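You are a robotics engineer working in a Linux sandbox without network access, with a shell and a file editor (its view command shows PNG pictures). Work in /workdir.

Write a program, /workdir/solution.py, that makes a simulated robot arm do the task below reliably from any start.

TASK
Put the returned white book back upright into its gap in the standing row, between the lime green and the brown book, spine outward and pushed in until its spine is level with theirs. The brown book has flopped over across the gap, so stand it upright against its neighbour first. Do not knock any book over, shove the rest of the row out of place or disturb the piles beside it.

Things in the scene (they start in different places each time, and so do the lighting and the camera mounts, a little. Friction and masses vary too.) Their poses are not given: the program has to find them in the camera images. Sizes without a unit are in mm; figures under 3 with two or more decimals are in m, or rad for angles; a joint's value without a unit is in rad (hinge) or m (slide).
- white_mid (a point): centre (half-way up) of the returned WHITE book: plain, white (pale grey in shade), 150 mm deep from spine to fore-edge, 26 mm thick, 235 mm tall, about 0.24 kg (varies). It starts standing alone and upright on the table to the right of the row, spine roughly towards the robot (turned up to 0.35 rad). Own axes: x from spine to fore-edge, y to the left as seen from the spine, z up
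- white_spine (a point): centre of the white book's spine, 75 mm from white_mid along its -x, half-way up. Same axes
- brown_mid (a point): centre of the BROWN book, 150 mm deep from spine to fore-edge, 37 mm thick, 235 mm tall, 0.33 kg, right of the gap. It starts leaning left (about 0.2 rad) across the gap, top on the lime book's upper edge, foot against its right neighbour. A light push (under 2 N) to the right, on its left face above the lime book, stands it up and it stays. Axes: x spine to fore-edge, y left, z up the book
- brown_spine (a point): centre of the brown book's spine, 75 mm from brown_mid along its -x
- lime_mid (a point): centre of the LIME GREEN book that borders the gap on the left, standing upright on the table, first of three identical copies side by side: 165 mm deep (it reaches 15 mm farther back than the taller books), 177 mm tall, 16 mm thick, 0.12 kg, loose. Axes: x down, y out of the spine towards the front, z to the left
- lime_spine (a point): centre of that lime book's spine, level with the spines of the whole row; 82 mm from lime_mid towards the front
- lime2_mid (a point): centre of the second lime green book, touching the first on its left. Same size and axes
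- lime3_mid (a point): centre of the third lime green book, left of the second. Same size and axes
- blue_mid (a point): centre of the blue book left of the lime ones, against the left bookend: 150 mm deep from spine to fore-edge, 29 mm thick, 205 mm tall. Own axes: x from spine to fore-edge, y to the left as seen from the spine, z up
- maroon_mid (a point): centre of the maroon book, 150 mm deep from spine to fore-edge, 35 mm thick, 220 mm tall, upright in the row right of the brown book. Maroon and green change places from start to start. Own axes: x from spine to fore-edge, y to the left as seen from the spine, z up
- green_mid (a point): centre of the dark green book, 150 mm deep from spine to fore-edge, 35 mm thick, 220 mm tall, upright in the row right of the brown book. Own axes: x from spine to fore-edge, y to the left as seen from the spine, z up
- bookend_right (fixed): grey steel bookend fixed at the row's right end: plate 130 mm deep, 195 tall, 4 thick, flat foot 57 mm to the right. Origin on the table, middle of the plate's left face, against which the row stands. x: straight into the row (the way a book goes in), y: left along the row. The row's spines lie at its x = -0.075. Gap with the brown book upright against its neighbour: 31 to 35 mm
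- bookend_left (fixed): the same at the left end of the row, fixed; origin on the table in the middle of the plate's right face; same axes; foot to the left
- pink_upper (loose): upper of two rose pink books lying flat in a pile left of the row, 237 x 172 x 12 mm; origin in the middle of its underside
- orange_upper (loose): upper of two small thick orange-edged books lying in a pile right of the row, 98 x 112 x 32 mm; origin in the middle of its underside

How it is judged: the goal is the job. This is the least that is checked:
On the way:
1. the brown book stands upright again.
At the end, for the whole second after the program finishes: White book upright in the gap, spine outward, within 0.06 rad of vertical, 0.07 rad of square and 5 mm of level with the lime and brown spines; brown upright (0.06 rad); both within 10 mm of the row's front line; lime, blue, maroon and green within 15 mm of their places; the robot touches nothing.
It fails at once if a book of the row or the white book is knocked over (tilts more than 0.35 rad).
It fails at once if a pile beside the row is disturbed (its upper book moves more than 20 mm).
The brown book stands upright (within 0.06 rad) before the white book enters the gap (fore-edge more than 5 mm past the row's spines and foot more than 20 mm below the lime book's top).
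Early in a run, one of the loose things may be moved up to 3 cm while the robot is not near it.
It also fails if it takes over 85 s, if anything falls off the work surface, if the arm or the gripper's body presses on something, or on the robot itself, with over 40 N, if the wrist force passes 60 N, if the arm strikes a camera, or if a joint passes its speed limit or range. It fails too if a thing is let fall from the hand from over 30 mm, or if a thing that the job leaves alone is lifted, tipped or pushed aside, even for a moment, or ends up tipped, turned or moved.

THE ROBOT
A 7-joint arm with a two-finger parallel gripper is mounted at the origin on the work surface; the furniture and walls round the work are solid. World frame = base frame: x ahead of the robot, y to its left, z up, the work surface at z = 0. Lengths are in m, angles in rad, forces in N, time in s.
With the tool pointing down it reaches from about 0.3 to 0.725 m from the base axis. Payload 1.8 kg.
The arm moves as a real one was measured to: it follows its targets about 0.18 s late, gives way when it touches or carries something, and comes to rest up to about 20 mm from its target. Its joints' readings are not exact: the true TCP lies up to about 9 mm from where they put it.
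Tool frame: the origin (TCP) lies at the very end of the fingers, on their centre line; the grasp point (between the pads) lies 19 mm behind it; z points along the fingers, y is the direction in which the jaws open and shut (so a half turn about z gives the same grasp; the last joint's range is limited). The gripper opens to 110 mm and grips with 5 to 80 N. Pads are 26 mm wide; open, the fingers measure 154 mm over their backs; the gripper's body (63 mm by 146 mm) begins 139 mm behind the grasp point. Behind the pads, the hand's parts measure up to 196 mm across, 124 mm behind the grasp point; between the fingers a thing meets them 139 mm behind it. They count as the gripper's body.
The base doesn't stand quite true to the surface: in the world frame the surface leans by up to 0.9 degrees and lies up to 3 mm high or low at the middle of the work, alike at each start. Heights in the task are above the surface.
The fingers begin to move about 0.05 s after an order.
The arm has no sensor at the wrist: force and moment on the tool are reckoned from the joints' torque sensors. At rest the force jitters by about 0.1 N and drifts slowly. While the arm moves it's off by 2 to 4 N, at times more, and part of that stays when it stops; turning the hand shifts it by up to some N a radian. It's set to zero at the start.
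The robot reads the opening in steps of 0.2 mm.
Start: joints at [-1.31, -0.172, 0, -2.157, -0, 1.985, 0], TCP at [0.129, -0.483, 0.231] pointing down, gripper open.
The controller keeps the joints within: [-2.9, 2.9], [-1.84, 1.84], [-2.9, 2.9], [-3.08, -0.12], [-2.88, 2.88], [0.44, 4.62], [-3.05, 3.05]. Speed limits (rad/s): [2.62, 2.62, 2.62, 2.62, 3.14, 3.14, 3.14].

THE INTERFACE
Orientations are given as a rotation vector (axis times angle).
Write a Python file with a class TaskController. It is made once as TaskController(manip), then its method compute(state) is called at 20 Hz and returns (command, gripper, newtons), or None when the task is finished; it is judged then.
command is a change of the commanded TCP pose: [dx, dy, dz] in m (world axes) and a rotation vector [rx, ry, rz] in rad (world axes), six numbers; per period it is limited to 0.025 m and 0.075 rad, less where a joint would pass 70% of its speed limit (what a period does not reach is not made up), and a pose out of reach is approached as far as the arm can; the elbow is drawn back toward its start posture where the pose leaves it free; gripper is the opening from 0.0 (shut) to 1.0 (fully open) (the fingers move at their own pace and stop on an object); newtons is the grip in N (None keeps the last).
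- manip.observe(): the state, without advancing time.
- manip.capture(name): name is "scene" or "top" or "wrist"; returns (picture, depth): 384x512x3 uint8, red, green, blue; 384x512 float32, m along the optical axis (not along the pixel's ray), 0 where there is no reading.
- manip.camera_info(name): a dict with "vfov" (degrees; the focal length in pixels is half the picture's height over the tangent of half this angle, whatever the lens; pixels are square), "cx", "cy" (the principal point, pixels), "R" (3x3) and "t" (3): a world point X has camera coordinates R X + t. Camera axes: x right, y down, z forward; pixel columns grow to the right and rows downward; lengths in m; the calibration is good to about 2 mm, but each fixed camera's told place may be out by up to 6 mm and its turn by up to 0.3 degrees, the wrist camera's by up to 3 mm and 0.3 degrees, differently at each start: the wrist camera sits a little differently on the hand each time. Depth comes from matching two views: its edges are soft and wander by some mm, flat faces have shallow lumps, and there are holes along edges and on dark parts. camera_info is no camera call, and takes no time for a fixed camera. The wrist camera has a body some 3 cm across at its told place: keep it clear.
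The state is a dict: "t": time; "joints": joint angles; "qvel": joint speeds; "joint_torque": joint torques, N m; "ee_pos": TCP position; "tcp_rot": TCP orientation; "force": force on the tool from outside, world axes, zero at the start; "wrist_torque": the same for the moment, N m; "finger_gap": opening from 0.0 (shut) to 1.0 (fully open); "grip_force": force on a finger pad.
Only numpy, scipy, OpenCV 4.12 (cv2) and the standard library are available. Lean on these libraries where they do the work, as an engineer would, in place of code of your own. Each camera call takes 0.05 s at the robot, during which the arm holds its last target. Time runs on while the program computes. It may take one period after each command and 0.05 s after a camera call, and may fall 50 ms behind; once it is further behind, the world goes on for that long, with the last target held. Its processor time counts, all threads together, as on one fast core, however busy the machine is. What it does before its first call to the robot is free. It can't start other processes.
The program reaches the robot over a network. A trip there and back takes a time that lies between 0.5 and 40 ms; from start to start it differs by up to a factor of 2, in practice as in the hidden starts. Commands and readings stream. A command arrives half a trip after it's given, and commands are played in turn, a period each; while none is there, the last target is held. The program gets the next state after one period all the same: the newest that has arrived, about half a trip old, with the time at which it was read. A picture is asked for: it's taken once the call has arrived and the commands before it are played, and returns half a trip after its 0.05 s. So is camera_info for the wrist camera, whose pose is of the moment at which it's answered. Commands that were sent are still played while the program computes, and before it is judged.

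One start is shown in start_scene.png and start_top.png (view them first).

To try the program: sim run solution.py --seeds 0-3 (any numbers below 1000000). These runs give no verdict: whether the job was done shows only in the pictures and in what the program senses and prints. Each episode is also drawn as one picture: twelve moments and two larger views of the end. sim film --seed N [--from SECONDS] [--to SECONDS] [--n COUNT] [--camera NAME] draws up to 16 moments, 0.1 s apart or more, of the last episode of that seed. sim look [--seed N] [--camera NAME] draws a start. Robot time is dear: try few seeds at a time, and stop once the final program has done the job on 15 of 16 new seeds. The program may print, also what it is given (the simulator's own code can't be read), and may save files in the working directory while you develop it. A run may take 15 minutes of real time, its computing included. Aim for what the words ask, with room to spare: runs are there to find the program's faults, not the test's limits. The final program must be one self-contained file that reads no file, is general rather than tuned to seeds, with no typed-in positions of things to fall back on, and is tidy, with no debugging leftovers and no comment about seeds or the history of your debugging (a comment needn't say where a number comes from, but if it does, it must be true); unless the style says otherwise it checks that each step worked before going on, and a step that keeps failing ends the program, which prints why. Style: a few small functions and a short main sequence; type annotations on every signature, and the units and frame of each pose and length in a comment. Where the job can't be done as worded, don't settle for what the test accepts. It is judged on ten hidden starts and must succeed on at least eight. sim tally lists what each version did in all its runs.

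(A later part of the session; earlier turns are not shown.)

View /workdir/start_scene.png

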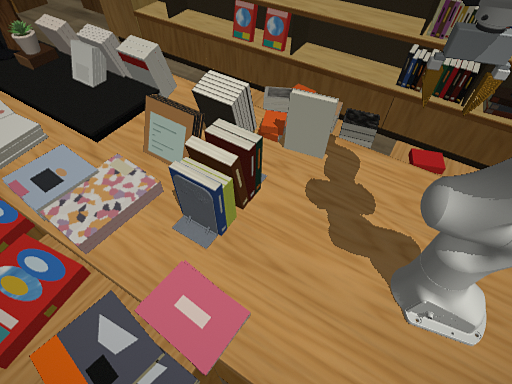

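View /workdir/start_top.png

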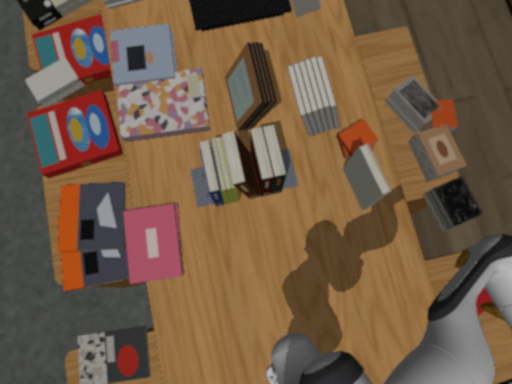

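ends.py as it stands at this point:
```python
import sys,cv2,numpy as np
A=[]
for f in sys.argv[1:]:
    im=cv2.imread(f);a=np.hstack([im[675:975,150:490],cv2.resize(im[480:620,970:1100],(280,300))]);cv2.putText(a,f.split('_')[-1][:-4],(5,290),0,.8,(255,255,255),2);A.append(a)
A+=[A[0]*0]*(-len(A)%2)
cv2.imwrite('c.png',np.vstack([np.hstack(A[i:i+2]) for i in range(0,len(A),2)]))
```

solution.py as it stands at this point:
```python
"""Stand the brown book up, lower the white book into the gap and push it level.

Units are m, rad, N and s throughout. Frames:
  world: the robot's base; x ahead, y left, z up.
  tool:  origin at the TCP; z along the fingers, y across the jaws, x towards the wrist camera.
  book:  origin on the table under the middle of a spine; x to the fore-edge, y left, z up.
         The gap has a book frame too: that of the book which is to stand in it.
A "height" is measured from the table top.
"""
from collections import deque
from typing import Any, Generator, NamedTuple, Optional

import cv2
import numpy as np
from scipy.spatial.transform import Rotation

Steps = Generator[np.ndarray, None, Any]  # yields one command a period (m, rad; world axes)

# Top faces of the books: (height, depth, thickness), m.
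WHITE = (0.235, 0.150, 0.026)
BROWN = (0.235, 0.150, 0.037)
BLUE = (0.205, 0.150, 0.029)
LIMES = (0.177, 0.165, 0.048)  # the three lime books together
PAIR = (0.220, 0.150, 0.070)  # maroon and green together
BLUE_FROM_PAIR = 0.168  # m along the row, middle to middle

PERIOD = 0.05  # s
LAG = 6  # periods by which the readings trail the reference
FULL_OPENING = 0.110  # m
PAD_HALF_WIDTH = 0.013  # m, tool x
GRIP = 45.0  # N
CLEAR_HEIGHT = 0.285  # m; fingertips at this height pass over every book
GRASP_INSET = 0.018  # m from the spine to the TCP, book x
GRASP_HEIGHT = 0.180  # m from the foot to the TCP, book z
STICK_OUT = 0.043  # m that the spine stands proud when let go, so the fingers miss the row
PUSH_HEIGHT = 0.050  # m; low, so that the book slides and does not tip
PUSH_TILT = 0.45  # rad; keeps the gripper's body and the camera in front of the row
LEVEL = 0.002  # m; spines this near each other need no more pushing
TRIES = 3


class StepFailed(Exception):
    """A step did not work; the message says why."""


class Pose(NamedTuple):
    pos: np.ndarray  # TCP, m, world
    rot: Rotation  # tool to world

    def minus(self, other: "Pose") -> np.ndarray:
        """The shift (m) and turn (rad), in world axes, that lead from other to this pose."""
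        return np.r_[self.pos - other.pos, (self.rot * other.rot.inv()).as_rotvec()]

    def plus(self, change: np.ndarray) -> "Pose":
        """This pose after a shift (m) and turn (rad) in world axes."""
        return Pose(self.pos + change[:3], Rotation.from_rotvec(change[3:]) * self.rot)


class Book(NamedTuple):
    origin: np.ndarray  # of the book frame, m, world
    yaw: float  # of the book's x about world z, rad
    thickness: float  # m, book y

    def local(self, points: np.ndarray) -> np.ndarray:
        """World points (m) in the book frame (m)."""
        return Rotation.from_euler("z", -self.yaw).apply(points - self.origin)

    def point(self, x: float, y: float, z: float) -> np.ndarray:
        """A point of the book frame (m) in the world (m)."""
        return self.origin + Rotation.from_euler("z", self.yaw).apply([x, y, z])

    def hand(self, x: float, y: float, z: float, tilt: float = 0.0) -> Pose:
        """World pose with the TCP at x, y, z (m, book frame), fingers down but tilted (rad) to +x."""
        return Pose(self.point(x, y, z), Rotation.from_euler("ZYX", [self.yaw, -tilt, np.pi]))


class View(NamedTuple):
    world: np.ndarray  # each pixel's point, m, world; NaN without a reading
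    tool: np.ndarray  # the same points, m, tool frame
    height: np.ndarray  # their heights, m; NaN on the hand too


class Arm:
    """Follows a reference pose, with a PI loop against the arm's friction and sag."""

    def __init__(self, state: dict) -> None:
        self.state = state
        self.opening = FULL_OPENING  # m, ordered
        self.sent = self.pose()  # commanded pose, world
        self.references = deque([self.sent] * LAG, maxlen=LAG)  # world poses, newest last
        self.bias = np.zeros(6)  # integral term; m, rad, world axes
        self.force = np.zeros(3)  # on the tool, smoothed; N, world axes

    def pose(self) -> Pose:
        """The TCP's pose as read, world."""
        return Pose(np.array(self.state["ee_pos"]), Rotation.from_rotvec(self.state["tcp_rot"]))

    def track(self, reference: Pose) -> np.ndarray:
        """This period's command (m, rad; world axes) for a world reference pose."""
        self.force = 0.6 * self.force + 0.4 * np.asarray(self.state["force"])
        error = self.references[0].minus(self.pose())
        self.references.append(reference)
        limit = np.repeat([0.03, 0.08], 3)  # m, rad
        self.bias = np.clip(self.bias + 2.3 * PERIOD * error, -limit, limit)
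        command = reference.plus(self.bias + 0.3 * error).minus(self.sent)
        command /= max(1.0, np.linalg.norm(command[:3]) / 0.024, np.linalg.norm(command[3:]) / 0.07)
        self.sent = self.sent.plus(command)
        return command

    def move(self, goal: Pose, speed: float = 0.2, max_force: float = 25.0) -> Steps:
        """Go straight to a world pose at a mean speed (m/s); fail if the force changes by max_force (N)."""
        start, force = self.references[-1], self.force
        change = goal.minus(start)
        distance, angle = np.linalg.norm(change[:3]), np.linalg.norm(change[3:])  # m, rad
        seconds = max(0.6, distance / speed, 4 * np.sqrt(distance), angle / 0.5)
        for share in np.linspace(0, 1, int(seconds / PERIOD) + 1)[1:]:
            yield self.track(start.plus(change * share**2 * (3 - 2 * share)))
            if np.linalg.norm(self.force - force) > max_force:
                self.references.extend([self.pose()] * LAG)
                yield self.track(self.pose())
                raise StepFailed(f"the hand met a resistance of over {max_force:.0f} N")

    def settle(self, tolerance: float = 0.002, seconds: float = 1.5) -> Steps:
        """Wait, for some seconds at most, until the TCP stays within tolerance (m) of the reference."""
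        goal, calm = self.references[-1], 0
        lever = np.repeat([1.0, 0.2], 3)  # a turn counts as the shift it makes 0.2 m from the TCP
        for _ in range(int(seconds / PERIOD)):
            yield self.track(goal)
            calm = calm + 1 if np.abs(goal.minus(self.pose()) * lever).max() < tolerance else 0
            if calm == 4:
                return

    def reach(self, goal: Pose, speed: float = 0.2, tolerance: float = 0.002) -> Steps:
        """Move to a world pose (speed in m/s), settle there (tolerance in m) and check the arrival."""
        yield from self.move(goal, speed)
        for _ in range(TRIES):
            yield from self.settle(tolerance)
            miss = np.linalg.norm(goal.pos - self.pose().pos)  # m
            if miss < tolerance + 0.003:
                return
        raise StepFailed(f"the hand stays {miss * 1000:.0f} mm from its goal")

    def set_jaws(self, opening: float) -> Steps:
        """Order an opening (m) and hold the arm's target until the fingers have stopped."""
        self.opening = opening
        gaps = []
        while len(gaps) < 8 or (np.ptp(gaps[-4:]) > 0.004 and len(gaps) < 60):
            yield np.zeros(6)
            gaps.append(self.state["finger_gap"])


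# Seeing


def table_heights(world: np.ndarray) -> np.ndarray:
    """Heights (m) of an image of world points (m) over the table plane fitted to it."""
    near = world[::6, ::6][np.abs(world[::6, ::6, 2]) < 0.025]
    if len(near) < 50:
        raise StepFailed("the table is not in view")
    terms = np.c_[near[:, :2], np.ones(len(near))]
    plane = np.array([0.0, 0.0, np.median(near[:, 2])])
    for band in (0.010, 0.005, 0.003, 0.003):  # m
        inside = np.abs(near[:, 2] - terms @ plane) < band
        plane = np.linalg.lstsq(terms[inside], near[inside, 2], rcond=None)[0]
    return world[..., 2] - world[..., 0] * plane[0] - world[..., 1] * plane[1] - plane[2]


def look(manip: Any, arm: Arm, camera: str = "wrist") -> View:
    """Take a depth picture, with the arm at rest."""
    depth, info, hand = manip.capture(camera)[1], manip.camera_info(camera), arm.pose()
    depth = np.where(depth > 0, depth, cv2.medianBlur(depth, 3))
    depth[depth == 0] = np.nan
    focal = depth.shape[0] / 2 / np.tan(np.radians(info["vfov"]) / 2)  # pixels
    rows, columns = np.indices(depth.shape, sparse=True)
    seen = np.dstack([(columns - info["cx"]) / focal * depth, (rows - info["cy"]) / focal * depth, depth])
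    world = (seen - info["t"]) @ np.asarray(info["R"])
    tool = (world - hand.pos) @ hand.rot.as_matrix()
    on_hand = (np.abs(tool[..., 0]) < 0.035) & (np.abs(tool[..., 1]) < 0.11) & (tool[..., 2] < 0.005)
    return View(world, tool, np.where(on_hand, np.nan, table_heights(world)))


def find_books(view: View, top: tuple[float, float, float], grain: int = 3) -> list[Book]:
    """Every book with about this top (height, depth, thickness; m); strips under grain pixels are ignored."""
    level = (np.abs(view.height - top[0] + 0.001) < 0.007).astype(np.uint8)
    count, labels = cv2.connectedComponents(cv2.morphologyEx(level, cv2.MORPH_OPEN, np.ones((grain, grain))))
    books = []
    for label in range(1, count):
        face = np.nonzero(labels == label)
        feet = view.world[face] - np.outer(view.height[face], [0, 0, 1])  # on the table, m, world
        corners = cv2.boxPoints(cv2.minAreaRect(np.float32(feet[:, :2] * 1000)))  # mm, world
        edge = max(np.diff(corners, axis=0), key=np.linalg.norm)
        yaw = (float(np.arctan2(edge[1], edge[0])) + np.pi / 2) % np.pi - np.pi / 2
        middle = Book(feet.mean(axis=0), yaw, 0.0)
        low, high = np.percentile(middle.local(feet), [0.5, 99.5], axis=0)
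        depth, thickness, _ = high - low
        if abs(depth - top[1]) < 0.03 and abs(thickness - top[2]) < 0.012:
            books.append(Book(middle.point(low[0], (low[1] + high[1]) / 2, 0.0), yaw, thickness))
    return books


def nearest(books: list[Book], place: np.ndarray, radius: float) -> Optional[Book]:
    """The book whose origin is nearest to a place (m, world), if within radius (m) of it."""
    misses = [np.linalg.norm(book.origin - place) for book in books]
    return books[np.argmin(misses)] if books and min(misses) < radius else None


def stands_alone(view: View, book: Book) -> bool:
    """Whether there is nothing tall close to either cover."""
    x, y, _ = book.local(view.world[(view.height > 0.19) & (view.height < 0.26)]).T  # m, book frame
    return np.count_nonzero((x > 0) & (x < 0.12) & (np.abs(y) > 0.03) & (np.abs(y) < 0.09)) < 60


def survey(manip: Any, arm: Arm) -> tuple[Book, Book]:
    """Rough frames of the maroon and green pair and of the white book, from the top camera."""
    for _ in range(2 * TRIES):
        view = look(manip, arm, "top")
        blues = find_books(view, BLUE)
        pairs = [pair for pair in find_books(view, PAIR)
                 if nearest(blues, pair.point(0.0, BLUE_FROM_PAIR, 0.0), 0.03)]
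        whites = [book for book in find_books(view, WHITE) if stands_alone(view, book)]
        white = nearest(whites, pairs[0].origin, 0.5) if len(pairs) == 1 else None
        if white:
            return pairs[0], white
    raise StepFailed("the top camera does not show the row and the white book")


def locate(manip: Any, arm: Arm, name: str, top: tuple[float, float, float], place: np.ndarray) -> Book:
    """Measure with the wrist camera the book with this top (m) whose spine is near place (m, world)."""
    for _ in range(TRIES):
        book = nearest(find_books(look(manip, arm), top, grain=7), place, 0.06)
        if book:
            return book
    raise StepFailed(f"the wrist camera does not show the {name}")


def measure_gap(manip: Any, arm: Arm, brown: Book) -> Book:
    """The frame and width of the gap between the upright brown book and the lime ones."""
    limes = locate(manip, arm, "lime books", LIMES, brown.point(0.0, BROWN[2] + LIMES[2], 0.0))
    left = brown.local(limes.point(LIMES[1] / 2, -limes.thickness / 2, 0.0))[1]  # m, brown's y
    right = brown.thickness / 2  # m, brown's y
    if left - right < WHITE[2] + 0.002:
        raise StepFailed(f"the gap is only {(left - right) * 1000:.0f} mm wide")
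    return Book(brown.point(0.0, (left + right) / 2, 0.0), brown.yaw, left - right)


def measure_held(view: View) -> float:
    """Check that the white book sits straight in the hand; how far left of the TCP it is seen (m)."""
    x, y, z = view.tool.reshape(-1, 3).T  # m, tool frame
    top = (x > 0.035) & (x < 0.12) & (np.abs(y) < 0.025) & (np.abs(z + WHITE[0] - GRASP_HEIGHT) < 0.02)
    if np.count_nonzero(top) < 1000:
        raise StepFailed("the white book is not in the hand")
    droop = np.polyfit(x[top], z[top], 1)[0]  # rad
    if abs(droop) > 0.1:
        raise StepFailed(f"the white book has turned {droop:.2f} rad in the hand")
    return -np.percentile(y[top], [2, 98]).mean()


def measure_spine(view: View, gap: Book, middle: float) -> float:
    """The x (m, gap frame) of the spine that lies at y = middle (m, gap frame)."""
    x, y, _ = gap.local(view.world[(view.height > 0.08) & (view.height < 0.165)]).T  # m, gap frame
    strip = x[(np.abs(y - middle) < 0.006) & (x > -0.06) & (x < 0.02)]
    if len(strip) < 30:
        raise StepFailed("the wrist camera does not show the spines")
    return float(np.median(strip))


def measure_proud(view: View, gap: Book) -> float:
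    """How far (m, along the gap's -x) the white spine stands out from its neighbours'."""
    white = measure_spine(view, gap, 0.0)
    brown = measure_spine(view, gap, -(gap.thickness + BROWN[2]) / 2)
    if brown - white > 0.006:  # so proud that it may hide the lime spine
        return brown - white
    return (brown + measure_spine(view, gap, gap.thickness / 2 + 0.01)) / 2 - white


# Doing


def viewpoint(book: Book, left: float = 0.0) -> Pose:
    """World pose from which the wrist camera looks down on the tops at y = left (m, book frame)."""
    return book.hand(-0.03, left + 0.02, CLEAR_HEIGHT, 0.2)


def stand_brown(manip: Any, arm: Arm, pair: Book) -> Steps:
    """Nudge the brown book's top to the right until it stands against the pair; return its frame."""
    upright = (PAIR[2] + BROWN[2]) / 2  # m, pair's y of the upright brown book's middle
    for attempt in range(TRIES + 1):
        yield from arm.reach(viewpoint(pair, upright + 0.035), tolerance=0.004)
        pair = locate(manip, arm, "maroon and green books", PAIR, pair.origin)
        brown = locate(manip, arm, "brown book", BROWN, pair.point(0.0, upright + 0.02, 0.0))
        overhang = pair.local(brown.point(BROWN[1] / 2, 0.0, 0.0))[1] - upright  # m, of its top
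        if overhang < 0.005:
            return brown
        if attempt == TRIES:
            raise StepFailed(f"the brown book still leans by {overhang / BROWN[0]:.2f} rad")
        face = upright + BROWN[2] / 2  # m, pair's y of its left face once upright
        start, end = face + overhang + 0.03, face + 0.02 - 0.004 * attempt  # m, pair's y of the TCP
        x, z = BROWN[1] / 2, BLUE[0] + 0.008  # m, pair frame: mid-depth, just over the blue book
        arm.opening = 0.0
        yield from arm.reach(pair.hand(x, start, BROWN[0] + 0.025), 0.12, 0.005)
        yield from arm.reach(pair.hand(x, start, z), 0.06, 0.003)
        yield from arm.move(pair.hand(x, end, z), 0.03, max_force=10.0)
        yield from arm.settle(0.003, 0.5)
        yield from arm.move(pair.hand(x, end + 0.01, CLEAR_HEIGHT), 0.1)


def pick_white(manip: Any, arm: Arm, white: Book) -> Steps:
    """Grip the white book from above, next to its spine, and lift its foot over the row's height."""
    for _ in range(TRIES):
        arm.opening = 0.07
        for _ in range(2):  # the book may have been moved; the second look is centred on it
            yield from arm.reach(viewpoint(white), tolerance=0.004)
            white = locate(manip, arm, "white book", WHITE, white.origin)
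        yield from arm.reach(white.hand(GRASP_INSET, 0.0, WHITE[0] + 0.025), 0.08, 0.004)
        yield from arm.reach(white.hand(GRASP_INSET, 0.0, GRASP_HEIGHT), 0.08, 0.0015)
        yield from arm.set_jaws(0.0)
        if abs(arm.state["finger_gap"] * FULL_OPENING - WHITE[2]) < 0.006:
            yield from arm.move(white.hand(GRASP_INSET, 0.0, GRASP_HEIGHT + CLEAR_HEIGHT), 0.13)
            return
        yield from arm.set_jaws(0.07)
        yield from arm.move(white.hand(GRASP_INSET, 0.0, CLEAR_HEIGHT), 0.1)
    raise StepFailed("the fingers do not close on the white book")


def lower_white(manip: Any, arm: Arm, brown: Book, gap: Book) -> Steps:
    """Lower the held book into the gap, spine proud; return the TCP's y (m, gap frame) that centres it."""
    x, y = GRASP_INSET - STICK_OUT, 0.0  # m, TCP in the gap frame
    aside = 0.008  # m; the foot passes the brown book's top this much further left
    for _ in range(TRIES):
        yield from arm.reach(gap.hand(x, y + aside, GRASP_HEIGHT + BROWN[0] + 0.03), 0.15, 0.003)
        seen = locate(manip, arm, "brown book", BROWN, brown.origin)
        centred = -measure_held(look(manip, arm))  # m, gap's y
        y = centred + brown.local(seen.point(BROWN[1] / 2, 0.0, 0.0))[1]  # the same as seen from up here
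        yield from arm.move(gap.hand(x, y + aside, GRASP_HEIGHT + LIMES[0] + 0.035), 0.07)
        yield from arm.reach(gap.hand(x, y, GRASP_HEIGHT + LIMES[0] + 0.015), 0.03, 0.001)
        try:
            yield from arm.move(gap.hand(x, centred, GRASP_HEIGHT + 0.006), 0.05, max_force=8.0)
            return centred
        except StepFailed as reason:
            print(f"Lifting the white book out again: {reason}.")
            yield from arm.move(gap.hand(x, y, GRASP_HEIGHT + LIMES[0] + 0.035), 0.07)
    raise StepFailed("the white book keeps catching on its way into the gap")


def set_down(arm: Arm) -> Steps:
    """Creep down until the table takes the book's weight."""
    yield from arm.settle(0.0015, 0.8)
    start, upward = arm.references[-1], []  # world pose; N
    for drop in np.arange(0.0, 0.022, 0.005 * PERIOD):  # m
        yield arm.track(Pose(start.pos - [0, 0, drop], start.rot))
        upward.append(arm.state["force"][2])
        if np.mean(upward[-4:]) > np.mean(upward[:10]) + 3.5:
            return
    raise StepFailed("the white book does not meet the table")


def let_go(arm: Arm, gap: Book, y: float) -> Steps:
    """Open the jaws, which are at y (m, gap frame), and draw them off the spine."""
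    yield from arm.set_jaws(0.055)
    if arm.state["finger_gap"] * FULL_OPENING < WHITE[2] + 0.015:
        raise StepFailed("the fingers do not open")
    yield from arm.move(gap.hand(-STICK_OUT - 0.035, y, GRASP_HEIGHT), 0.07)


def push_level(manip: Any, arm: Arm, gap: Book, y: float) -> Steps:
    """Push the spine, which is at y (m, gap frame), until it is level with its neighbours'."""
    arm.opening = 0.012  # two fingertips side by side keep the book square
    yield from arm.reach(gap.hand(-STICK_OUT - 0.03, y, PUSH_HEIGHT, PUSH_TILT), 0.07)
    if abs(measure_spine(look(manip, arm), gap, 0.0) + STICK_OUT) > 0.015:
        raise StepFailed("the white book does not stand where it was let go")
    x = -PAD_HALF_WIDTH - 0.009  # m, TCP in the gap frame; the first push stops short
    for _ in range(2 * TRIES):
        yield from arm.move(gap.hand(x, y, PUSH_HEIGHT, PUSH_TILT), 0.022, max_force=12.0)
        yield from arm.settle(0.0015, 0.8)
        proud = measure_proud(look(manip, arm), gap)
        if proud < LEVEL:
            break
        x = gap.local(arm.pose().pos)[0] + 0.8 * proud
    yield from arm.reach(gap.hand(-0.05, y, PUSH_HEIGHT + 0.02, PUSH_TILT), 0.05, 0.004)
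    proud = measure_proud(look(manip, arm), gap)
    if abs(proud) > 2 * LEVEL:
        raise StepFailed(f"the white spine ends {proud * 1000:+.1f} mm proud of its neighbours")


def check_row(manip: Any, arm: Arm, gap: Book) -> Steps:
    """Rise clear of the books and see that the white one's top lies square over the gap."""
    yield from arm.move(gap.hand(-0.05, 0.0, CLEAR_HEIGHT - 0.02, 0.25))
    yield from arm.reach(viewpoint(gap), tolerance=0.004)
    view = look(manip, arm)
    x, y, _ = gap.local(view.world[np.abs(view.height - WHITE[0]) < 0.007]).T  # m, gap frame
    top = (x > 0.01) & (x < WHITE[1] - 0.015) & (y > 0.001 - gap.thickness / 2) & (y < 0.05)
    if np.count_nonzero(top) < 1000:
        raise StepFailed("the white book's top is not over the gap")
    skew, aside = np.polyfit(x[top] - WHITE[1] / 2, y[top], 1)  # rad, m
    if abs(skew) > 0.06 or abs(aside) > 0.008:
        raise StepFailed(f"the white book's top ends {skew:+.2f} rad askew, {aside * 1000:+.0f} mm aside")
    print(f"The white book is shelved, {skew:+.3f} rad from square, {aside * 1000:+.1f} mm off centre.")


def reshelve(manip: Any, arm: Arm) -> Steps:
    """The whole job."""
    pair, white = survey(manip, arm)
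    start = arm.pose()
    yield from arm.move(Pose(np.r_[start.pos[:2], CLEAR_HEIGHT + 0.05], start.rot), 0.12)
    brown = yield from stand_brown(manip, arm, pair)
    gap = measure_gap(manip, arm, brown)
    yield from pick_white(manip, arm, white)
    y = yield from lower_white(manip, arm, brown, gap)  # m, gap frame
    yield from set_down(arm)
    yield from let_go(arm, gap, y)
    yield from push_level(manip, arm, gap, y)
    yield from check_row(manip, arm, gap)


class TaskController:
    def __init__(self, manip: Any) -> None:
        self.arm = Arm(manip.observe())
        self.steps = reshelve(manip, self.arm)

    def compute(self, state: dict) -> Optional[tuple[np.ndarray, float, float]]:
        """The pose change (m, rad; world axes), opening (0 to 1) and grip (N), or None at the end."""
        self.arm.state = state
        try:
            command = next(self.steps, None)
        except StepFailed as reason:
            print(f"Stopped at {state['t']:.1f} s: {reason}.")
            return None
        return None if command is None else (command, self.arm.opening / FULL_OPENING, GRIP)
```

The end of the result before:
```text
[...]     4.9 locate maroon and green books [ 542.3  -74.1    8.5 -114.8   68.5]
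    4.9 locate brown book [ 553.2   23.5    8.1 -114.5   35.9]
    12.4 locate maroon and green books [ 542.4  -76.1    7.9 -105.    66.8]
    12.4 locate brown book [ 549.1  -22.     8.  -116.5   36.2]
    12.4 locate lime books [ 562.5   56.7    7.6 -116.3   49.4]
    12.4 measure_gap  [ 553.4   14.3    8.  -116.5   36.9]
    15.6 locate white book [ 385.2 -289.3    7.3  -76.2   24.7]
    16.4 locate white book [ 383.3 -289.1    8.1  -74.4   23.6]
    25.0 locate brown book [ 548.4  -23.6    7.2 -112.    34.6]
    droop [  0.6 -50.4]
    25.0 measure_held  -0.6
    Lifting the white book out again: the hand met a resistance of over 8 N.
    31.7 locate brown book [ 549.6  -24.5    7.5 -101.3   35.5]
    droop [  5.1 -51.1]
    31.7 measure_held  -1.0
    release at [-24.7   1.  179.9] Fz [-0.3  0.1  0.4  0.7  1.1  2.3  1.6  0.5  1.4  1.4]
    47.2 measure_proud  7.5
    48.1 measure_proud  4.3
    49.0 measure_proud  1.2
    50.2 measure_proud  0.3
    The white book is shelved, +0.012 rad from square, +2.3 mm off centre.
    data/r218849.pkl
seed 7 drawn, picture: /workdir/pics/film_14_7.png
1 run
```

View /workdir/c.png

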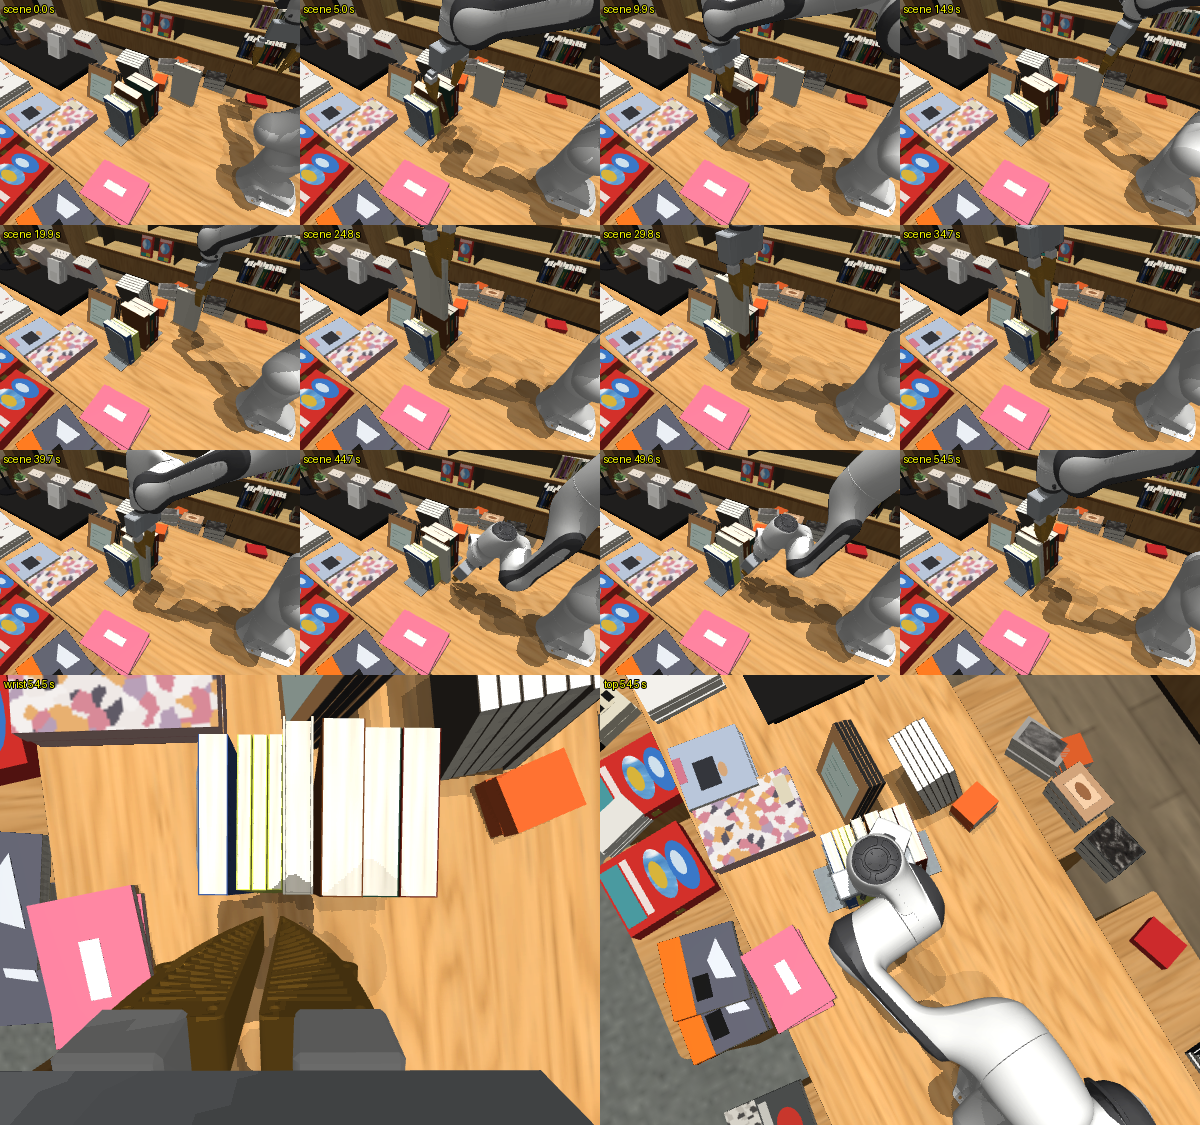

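```bash
cd /workdir; python3 - <<'E'
s=open('solution.py').read()
a='''mm proud of its neighbours")
'''
assert s.count(a)==1
s=s.replace(a,a+'''    print(f"The white spine is level, {proud * 1000:+.1f} mm proud of its neighbours.")
''')
open('solution.py','w').write(s)
E
sed -n '225,420p' solution.py; sim run solution.py --seeds 100-105 | tee o1.txt; python3 ends.py $(grep -o '/workdir/pics/.*png' o1.txt)
```

View /workdir/c.png

```text


def locate(manip: Any, arm: Arm, name: str, top: tuple[float, float, float], place: np.ndarray) -> Book:
    """Measure with the wrist camera the book with this top (m) whose spine is near place (m, world)."""
    for _ in range(TRIES):
        book = nearest(find_books(look(manip, arm), top, grain=7), place, 0.06)
        if book:
            return book
    raise StepFailed(f"the wrist camera does not show the {name}")


def measure_gap(manip: Any, arm: Arm, brown: Book) -> Book:
    """The frame and width of the gap between the upright brown book and the lime ones."""
    limes = locate(manip, arm, "lime books", LIMES, brown.point(0.0, BROWN[2] + LIMES[2], 0.0))
    left = brown.local(limes.point(LIMES[1] / 2, -limes.thickness / 2, 0.0))[1]  # m, brown's y
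    right = brown.thickness / 2  # m, brown's y
    if left - right < WHITE[2] + 0.002:
        raise StepFailed(f"the gap is only {(left - right) * 1000:.0f} mm wide")
    return Book(brown.point(0.0, (left + right) / 2, 0.0), brown.yaw, left - right)


def measure_held(view: View) -> float:
    """Check that the white book sits straight in the hand; how far left of the TCP it is seen (m)."""
    x, y, z = view.tool.reshape(-1, 3).T  # m, tool frame
    top = (x > 0.035) & (x < 0.12) & (np.abs(y) < 0.025) & (np.abs(z + WHITE[0] - GRASP_HEIGHT) < 0.02)
    if np.count_nonzero(top) < 1000:
        raise StepFailed("the white book is not in the hand")
    droop = np.polyfit(x[top], z[top], 1)[0]  # rad
    if abs(droop) > 0.1:
        raise StepFailed(f"the white book has turned {droop:.2f} rad in the hand")
    return -np.percentile(y[top], [2, 98]).mean()


def measure_spine(view: View, gap: Book, middle: float) -> float:
    """The x (m, gap frame) of the spine that lies at y = middle (m, gap frame)."""
    x, y, _ = gap.local(view.world[(view.height > 0.08) & (view.height < 0.165)]).T  # m, gap frame
    strip = x[(np.abs(y - middle) < 0.006) & (x > -0.06) & (x < 0.02)]
    if len(strip) < 30:
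        raise StepFailed("the wrist camera does not show the spines")
    return float(np.median(strip))


def measure_proud(view: View, gap: Book) -> float:
    """How far (m, along the gap's -x) the white spine stands out from its neighbours'."""
    white = measure_spine(view, gap, 0.0)
    brown = measure_spine(view, gap, -(gap.thickness + BROWN[2]) / 2)
    if brown - white > 0.006:  # so proud that it may hide the lime spine
        return brown - white
    return (brown + measure_spine(view, gap, gap.thickness / 2 + 0.01)) / 2 - white


# Doing


def viewpoint(book: Book, left: float = 0.0) -> Pose:
    """World pose from which the wrist camera looks down on the tops at y = left (m, book frame)."""
    return book.hand(-0.03, left + 0.02, CLEAR_HEIGHT, 0.2)


def stand_brown(manip: Any, arm: Arm, pair: Book) -> Steps:
    """Nudge the brown book's top to the right until it stands against the pair; return its frame."""
    upright = (PAIR[2] + BROWN[2]) / 2  # m, pair's y of the upright brown book's middle
    for attempt in range(TRIES + 1):
        yield from arm.reach(viewpoint(pair, upright + 0.035), tolerance=0.004)
        pair = locate(manip, arm, "maroon and green books", PAIR, pair.origin)
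        brown = locate(manip, arm, "brown book", BROWN, pair.point(0.0, upright + 0.02, 0.0))
        overhang = pair.local(brown.point(BROWN[1] / 2, 0.0, 0.0))[1] - upright  # m, of its top
        if overhang < 0.005:
            return brown
        if attempt == TRIES:
            raise StepFailed(f"the brown book still leans by {overhang / BROWN[0]:.2f} rad")
        face = upright + BROWN[2] / 2  # m, pair's y of its left face once upright
        start, end = face + overhang + 0.03, face + 0.02 - 0.004 * attempt  # m, pair's y of the TCP
        x, z = BROWN[1] / 2, BLUE[0] + 0.008  # m, pair frame: mid-depth, just over the blue book
        arm.opening = 0.0
        yield from arm.reach(pair.hand(x, start, BROWN[0] + 0.025), 0.12, 0.005)
        yield from arm.reach(pair.hand(x, start, z), 0.06, 0.003)
        yield from arm.move(pair.hand(x, end, z), 0.03, max_force=10.0)
        yield from arm.settle(0.003, 0.5)
        yield from arm.move(pair.hand(x, end + 0.01, CLEAR_HEIGHT), 0.1)


def pick_white(manip: Any, arm: Arm, white: Book) -> Steps:
    """Grip the white book from above, next to its spine, and lift its foot over the row's height."""
    for _ in range(TRIES):
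        arm.opening = 0.07
        for _ in range(2):  # the book may have been moved; the second look is centred on it
            yield from arm.reach(viewpoint(white), tolerance=0.004)
            white = locate(manip, arm, "white book", WHITE, white.origin)
        yield from arm.reach(white.hand(GRASP_INSET, 0.0, WHITE[0] + 0.025), 0.08, 0.004)
        yield from arm.reach(white.hand(GRASP_INSET, 0.0, GRASP_HEIGHT), 0.08, 0.0015)
        yield from arm.set_jaws(0.0)
        if abs(arm.state["finger_gap"] * FULL_OPENING - WHITE[2]) < 0.006:
            yield from arm.move(white.hand(GRASP_INSET, 0.0, GRASP_HEIGHT + CLEAR_HEIGHT), 0.13)
            return
        yield from arm.set_jaws(0.07)
        yield from arm.move(white.hand(GRASP_INSET, 0.0, CLEAR_HEIGHT), 0.1)
    raise StepFailed("the fingers do not close on the white book")


def lower_white(manip: Any, arm: Arm, brown: Book, gap: Book) -> Steps:
    """Lower the held book into the gap, spine proud; return the TCP's y (m, gap frame) that centres it."""
    x, y = GRASP_INSET - STICK_OUT, 0.0  # m, TCP in the gap frame
    aside = 0.008  # m; the foot passes the brown book's top this much further left
    for _ in range(TRIES):
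        yield from arm.reach(gap.hand(x, y + aside, GRASP_HEIGHT + BROWN[0] + 0.03), 0.15, 0.003)
        seen = locate(manip, arm, "brown book", BROWN, brown.origin)
        centred = -measure_held(look(manip, arm))  # m, gap's y
        y = centred + brown.local(seen.point(BROWN[1] / 2, 0.0, 0.0))[1]  # the same as seen from up here
        yield from arm.move(gap.hand(x, y + aside, GRASP_HEIGHT + LIMES[0] + 0.035), 0.07)
        yield from arm.reach(gap.hand(x, y, GRASP_HEIGHT + LIMES[0] + 0.015), 0.03, 0.001)
        try:
            yield from arm.move(gap.hand(x, centred, GRASP_HEIGHT + 0.006), 0.05, max_force=8.0)
            return centred
        except StepFailed as reason:
            print(f"Lifting the white book out again: {reason}.")
            yield from arm.move(gap.hand(x, y, GRASP_HEIGHT + LIMES[0] + 0.035), 0.07)
    raise StepFailed("the white book keeps catching on its way into the gap")


def set_down(arm: Arm) -> Steps:
    """Creep down until the table takes the book's weight."""
    yield from arm.settle(0.0015, 0.8)
    start, upward = arm.references[-1], []  # world pose; N
    for drop in np.arange(0.0, 0.022, 0.005 * PERIOD):  # m
        yield arm.track(Pose(start.pos - [0, 0, drop], start.rot))
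        upward.append(arm.state["force"][2])
        if np.mean(upward[-4:]) > np.mean(upward[:10]) + 3.5:
            return
    raise StepFailed("the white book does not meet the table")


def let_go(arm: Arm, gap: Book, y: float) -> Steps:
    """Open the jaws, which are at y (m, gap frame), and draw them off the spine."""
    yield from arm.set_jaws(0.055)
    if arm.state["finger_gap"] * FULL_OPENING < WHITE[2] + 0.015:
        raise StepFailed("the fingers do not open")
    yield from arm.move(gap.hand(-STICK_OUT - 0.035, y, GRASP_HEIGHT), 0.07)


def push_level(manip: Any, arm: Arm, gap: Book, y: float) -> Steps:
    """Push the spine, which is at y (m, gap frame), until it is level with its neighbours'."""
    arm.opening = 0.012  # two fingertips side by side keep the book square
    yield from arm.reach(gap.hand(-STICK_OUT - 0.03, y, PUSH_HEIGHT, PUSH_TILT), 0.07)
    if abs(measure_spine(look(manip, arm), gap, 0.0) + STICK_OUT) > 0.015:
        raise StepFailed("the white book does not stand where it was let go")
    x = -PAD_HALF_WIDTH - 0.009  # m, TCP in the gap frame; the first push stops short
    for _ in range(2 * TRIES):
        yield from arm.move(gap.hand(x, y, PUSH_HEIGHT, PUSH_TILT), 0.022, max_force=12.0)
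        yield from arm.settle(0.0015, 0.8)
        proud = measure_proud(look(manip, arm), gap)
        if proud < LEVEL:
            break
        x = gap.local(arm.pose().pos)[0] + 0.8 * proud
    yield from arm.reach(gap.hand(-0.05, y, PUSH_HEIGHT + 0.02, PUSH_TILT), 0.05, 0.004)
    proud = measure_proud(look(manip, arm), gap)
    if abs(proud) > 2 * LEVEL:
        raise StepFailed(f"the white spine ends {proud * 1000:+.1f} mm proud of its neighbours")
    print(f"The white spine is level, {proud * 1000:+.1f} mm proud of its neighbours.")


def check_row(manip: Any, arm: Arm, gap: Book) -> Steps:
    """Rise clear of the books and see that the white one's top lies square over the gap."""
    yield from arm.move(gap.hand(-0.05, 0.0, CLEAR_HEIGHT - 0.02, 0.25))
    yield from arm.reach(viewpoint(gap), tolerance=0.004)
    view = look(manip, arm)
    x, y, _ = gap.local(view.world[np.abs(view.height - WHITE[0]) < 0.007]).T  # m, gap frame
    top = (x > 0.01) & (x < WHITE[1] - 0.015) & (y > 0.001 - gap.thickness / 2) & (y < 0.05)
    if np.count_nonzero(top) < 1000:
        raise StepFailed("the white book's top is not over the gap")
    skew, aside = np.polyfit(x[top] - WHITE[1] / 2, y[top], 1)  # rad, m
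    if abs(skew) > 0.06 or abs(aside) > 0.008:
        raise StepFailed(f"the white book's top ends {skew:+.2f} rad askew, {aside * 1000:+.0f} mm aside")
    print(f"The white book is shelved, {skew:+.3f} rad from square, {aside * 1000:+.1f} mm off centre.")


def reshelve(manip: Any, arm: Arm) -> Steps:
    """The whole job."""
    pair, white = survey(manip, arm)
    start = arm.pose()
    yield from arm.move(Pose(np.r_[start.pos[:2], CLEAR_HEIGHT + 0.05], start.rot), 0.12)
    brown = yield from stand_brown(manip, arm, pair)
    gap = measure_gap(manip, arm, brown)
    yield from pick_white(manip, arm, white)
    y = yield from lower_white(manip, arm, brown, gap)  # m, gap frame
    yield from set_down(arm)
    yield from let_go(arm, gap, y)
    yield from push_level(manip, arm, gap, y)
    yield from check_row(manip, arm, gap)


class TaskController:
    def __init__(self, manip: Any) -> None:
        self.arm = Arm(manip.observe())
        self.steps = reshelve(manip, self.arm)

seed 100: ran (48.91 s, 0.05 s of it while the program computed)
  peaks (forces smoothed over 0.04 s; joint_speed as a share of its limit): {'wrist_N': 2.96, 'joint_speed': 0.41}
  printed:
    The white spine is level, +0.3 mm proud of its neighbours.
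    The white book is shelved, +0.007 rad from square, -0.2 mm off centre.
seed 101: ran (49.18 s, 0.05 s of it while the program computed)
  peaks (forces smoothed over 0.04 s; joint_speed as a share of its limit): {'wrist_N': 2.93, 'joint_speed': 0.38}
  printed:
    The white spine is level, +0.7 mm proud of its neighbours.
    The white book is shelved, +0.009 rad from square, +2.5 mm off centre.
seed 102: ran (48.28 s)
  peaks (forces smoothed over 0.04 s; joint_speed as a share of its limit): {'wrist_N': 4.62, 'joint_speed': 0.36}
  printed:
    The white spine is level, +0.6 mm proud of its neighbours.
    The white book is shelved, +0.009 rad from square, +2.2 mm off centre.
seed 103: ran (48.18 s)
  peaks (forces smoothed over 0.04 s; joint_speed as a share of its limit): {'wrist_N': 4.65, 'joint_speed': 0.33}
  printed:
    The white spine is level, +0.4 mm proud of its neighbours.
    The white book is shelved, +0.021 rad from square, -0.7 mm off centre.
seed 104: ran (49.42 s)
  peaks (forces smoothed over 0.04 s; joint_speed as a share of its limit): {'wrist_N': 3.0, 'joint_speed': 0.39}
  printed:
    The white spine is level, +0.4 mm proud of its neighbours.
    The white book is shelved, +0.016 rad from square, -0.3 mm off centre.
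seed 105: ran (49.04 s)
  peaks (forces smoothed over 0.04 s; joint_speed as a share of its limit): {'wrist_N': 3.99, 'joint_speed': 0.38}
  printed:
    The white spine is level, +0.2 mm proud of its neighbours.
    The white book is shelved, +0.026 rad from square, -2.0 mm off centre.
seed 100 drawn, picture: /workdir/pics/film_20_100.png
seed 101 drawn, picture: /workdir/pics/film_20_101.png
seed 102 drawn, picture: /workdir/pics/film_20_102.png
seed 103 drawn, picture: /workdir/pics/film_20_103.png
seed 104 drawn, picture: /workdir/pics/film_20_104.png
seed 105 drawn, picture: /workdir/pics/film_20_105.png
6 run
```

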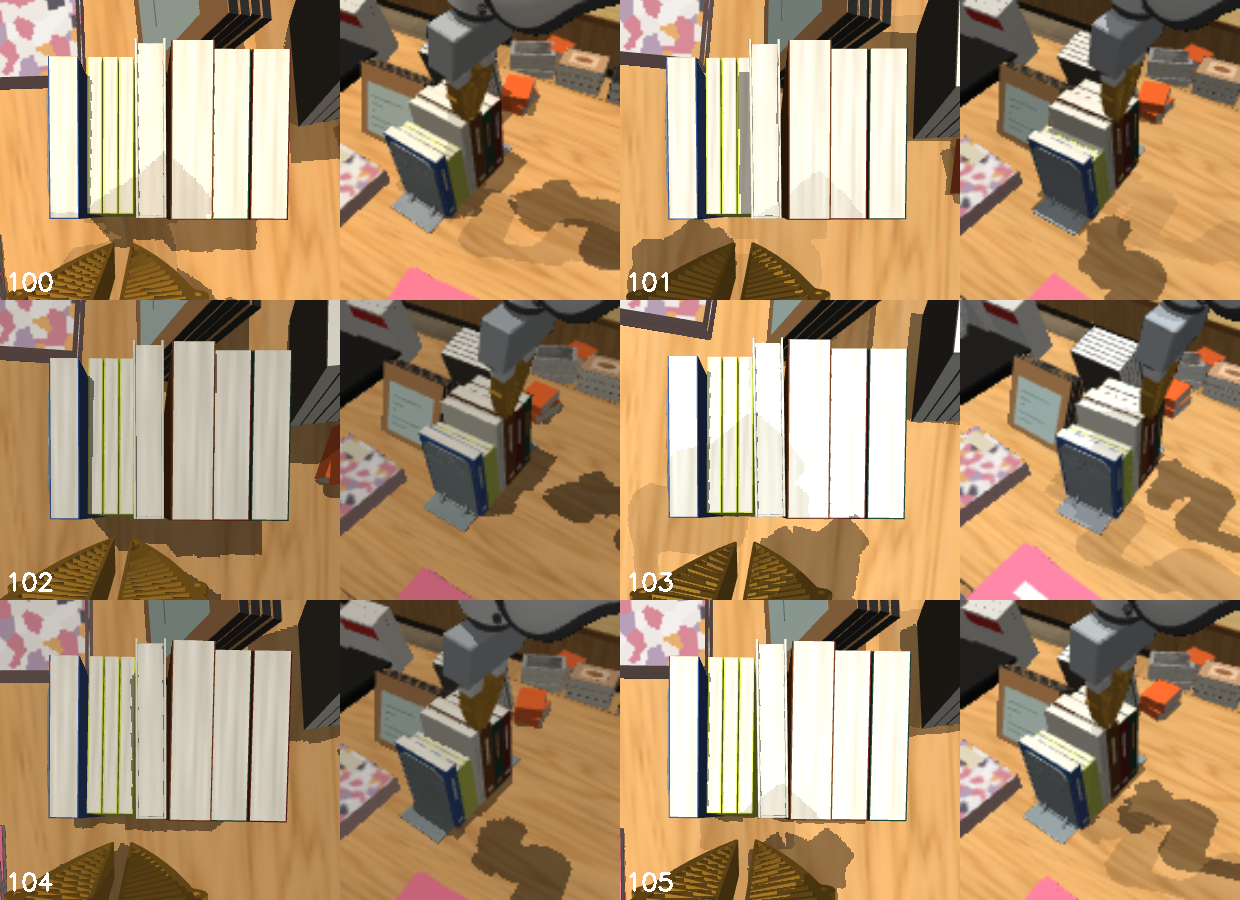

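```bash
cd /workdir; sim run solution.py --seeds 106-110 | tee o2.txt; if ! grep -q Stopped o2.txt; then sim run solution.py --seeds 111-115 | tee -a o2.txt; fi; python3 ends.py $(grep -o '/workdir/pics/.*png' o2.txt); sim tally
```

View /workdir/c.png

```text
seed 106: ran (48.74 s, 0.06 s of it while the program computed)
  peaks (forces smoothed over 0.04 s; joint_speed as a share of its limit): {'wrist_N': 3.99, 'joint_speed': 0.36}
  printed:
    The white spine is level, +0.4 mm proud of its neighbours.
    The white book is shelved, +0.015 rad from square, +1.7 mm off centre.
seed 107: ran (48.74 s)
  peaks (forces smoothed over 0.04 s; joint_speed as a share of its limit): {'wrist_N': 3.86, 'joint_speed': 0.36}
  printed:
    The white spine is level, +0.7 mm proud of its neighbours.
    The white book is shelved, +0.014 rad from square, +1.6 mm off centre.
seed 108: ran (49.31 s)
  peaks (forces smoothed over 0.04 s; joint_speed as a share of its limit): {'wrist_N': 3.38, 'joint_speed': 0.38}
  printed:
    The white spine is level, +0.4 mm proud of its neighbours.
    The white book is shelved, +0.011 rad from square, +0.3 mm off centre.
seed 109: ran (48.38 s)
  peaks (forces smoothed over 0.04 s; joint_speed as a share of its limit): {'wrist_N': 3.12, 'joint_speed': 0.36}
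  printed:
    The white spine is level, +0.6 mm proud of its neighbours.
    The white book is shelved, +0.014 rad from square, +1.9 mm off centre.
seed 110: ran (48.27 s)
  peaks (forces smoothed over 0.04 s; joint_speed as a share of its limit): {'wrist_N': 4.66, 'joint_speed': 0.33}
  printed:
    The white spine is level, +0.3 mm proud of its neighbours.
    The white book is shelved, +0.013 rad from square, +0.0 mm off centre.
seed 106 drawn, picture: /workdir/pics/film_25_106.png
seed 107 drawn, picture: /workdir/pics/film_25_107.png
seed 108 drawn, picture: /workdir/pics/film_25_108.png
seed 109 drawn, picture: /workdir/pics/film_25_109.png
seed 110 drawn, picture: /workdir/pics/film_25_110.png
5 run
seed 111: ran (49.89 s)
  peaks (forces smoothed over 0.04 s; joint_speed as a share of its limit): {'wrist_N': 4.44, 'joint_speed': 0.35}
  printed:
    The white spine is level, +0.4 mm proud of its neighbours.
    The white book is shelved, +0.001 rad from square, +2.3 mm off centre.
seed 112: ran (49.8 s)
  peaks (forces smoothed over 0.04 s; joint_speed as a share of its limit): {'wrist_N': 3.79, 'joint_speed': 0.36}
  printed:
    The white spine is level, +0.5 mm proud of its neighbours.
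    The white book is shelved, +0.014 rad from square, +2.1 mm off centre.
seed 113: ran (47.29 s)
  peaks (forces smoothed over 0.04 s; joint_speed as a share of its limit): {'wrist_N': 3.95, 'joint_speed': 0.34}
  printed:
    The white spine is level, +1.2 mm proud of its neighbours.
    The white book is shelved, +0.010 rad from square, -0.3 mm off centre.
seed 114: ran (49.06 s)
  peaks (forces smoothed over 0.04 s; joint_speed as a share of its limit): {'wrist_N': 3.88, 'joint_speed': 0.36}
  printed:
    The white spine is level, +0.8 mm proud of its neighbours.
    The white book is shelved, +0.017 rad from square, +3.4 mm off centre.
seed 115: ran (47.31 s)
  peaks (forces smoothed over 0.04 s; joint_speed as a share of its limit): {'wrist_N': 4.26, 'joint_speed': 0.36}
  printed:
    The white spine is level, +1.1 mm proud of its neighbours.
    The white book is shelved, +0.010 rad from square, +2.6 mm off centre.
seed 111 drawn, picture: /workdir/pics/film_30_111.png
seed 112 drawn, picture: /workdir/pics/film_30_112.png
seed 113 drawn, picture: /workdir/pics/film_30_113.png
seed 114 drawn, picture: /workdir/pics/film_30_114.png
seed 115 drawn, picture: /workdir/pics/film_30_115.png
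5 run
version 1, grab.py: 4 runs, on seeds 0-3; peak wrist force 0 N, highest fall 0 mm, largest shift of a thing to be left alone 0 mm
version 2, exp.py: 1 runs, on seeds 0; peak wrist force 1 N, highest fall 0 mm, largest shift of a thing to be left alone 0 mm
version 3, dev.py: 1 runs, on seeds 0; peak wrist force 5 N, highest fall 0 mm, largest shift of a thing to be left alone 1 mm
version 4, dev.py: 3 runs, on seeds 1-3; peak wrist force 4 N, highest fall 0 mm, largest shift of a thing to be left alone 0 mm
version 5, dev.py: 4 runs, on seeds 3-6; peak wrist force 4 N, highest fall 0 mm, largest shift of a thing to be left alone 0 mm
version 6, dev.py: 1 runs, on seeds 7; peak wrist force 16 N, highest fall 0 mm, largest shift of a thing to be left alone 1 mm
version 7, solution.py as it stands: 16 runs, on seeds 100-115; peak wrist force 5 N, highest fall 0 mm, largest shift of a thing to be left alone 0 mm
```

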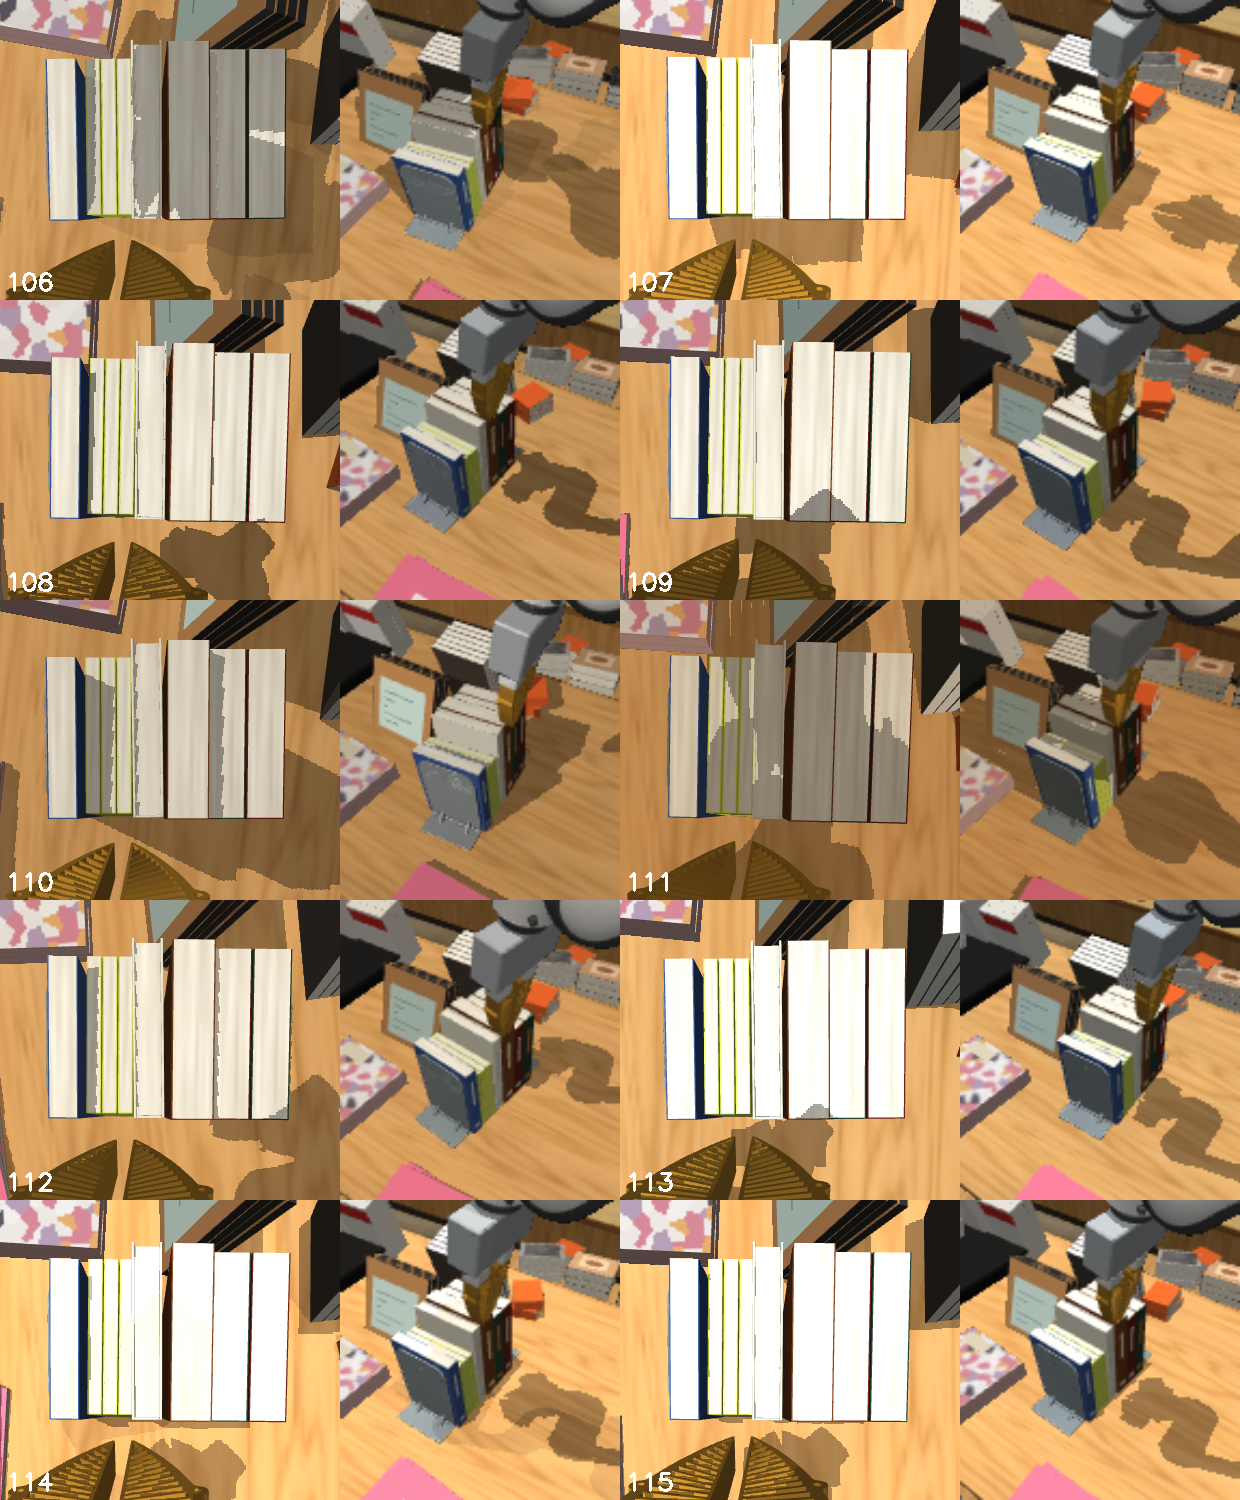

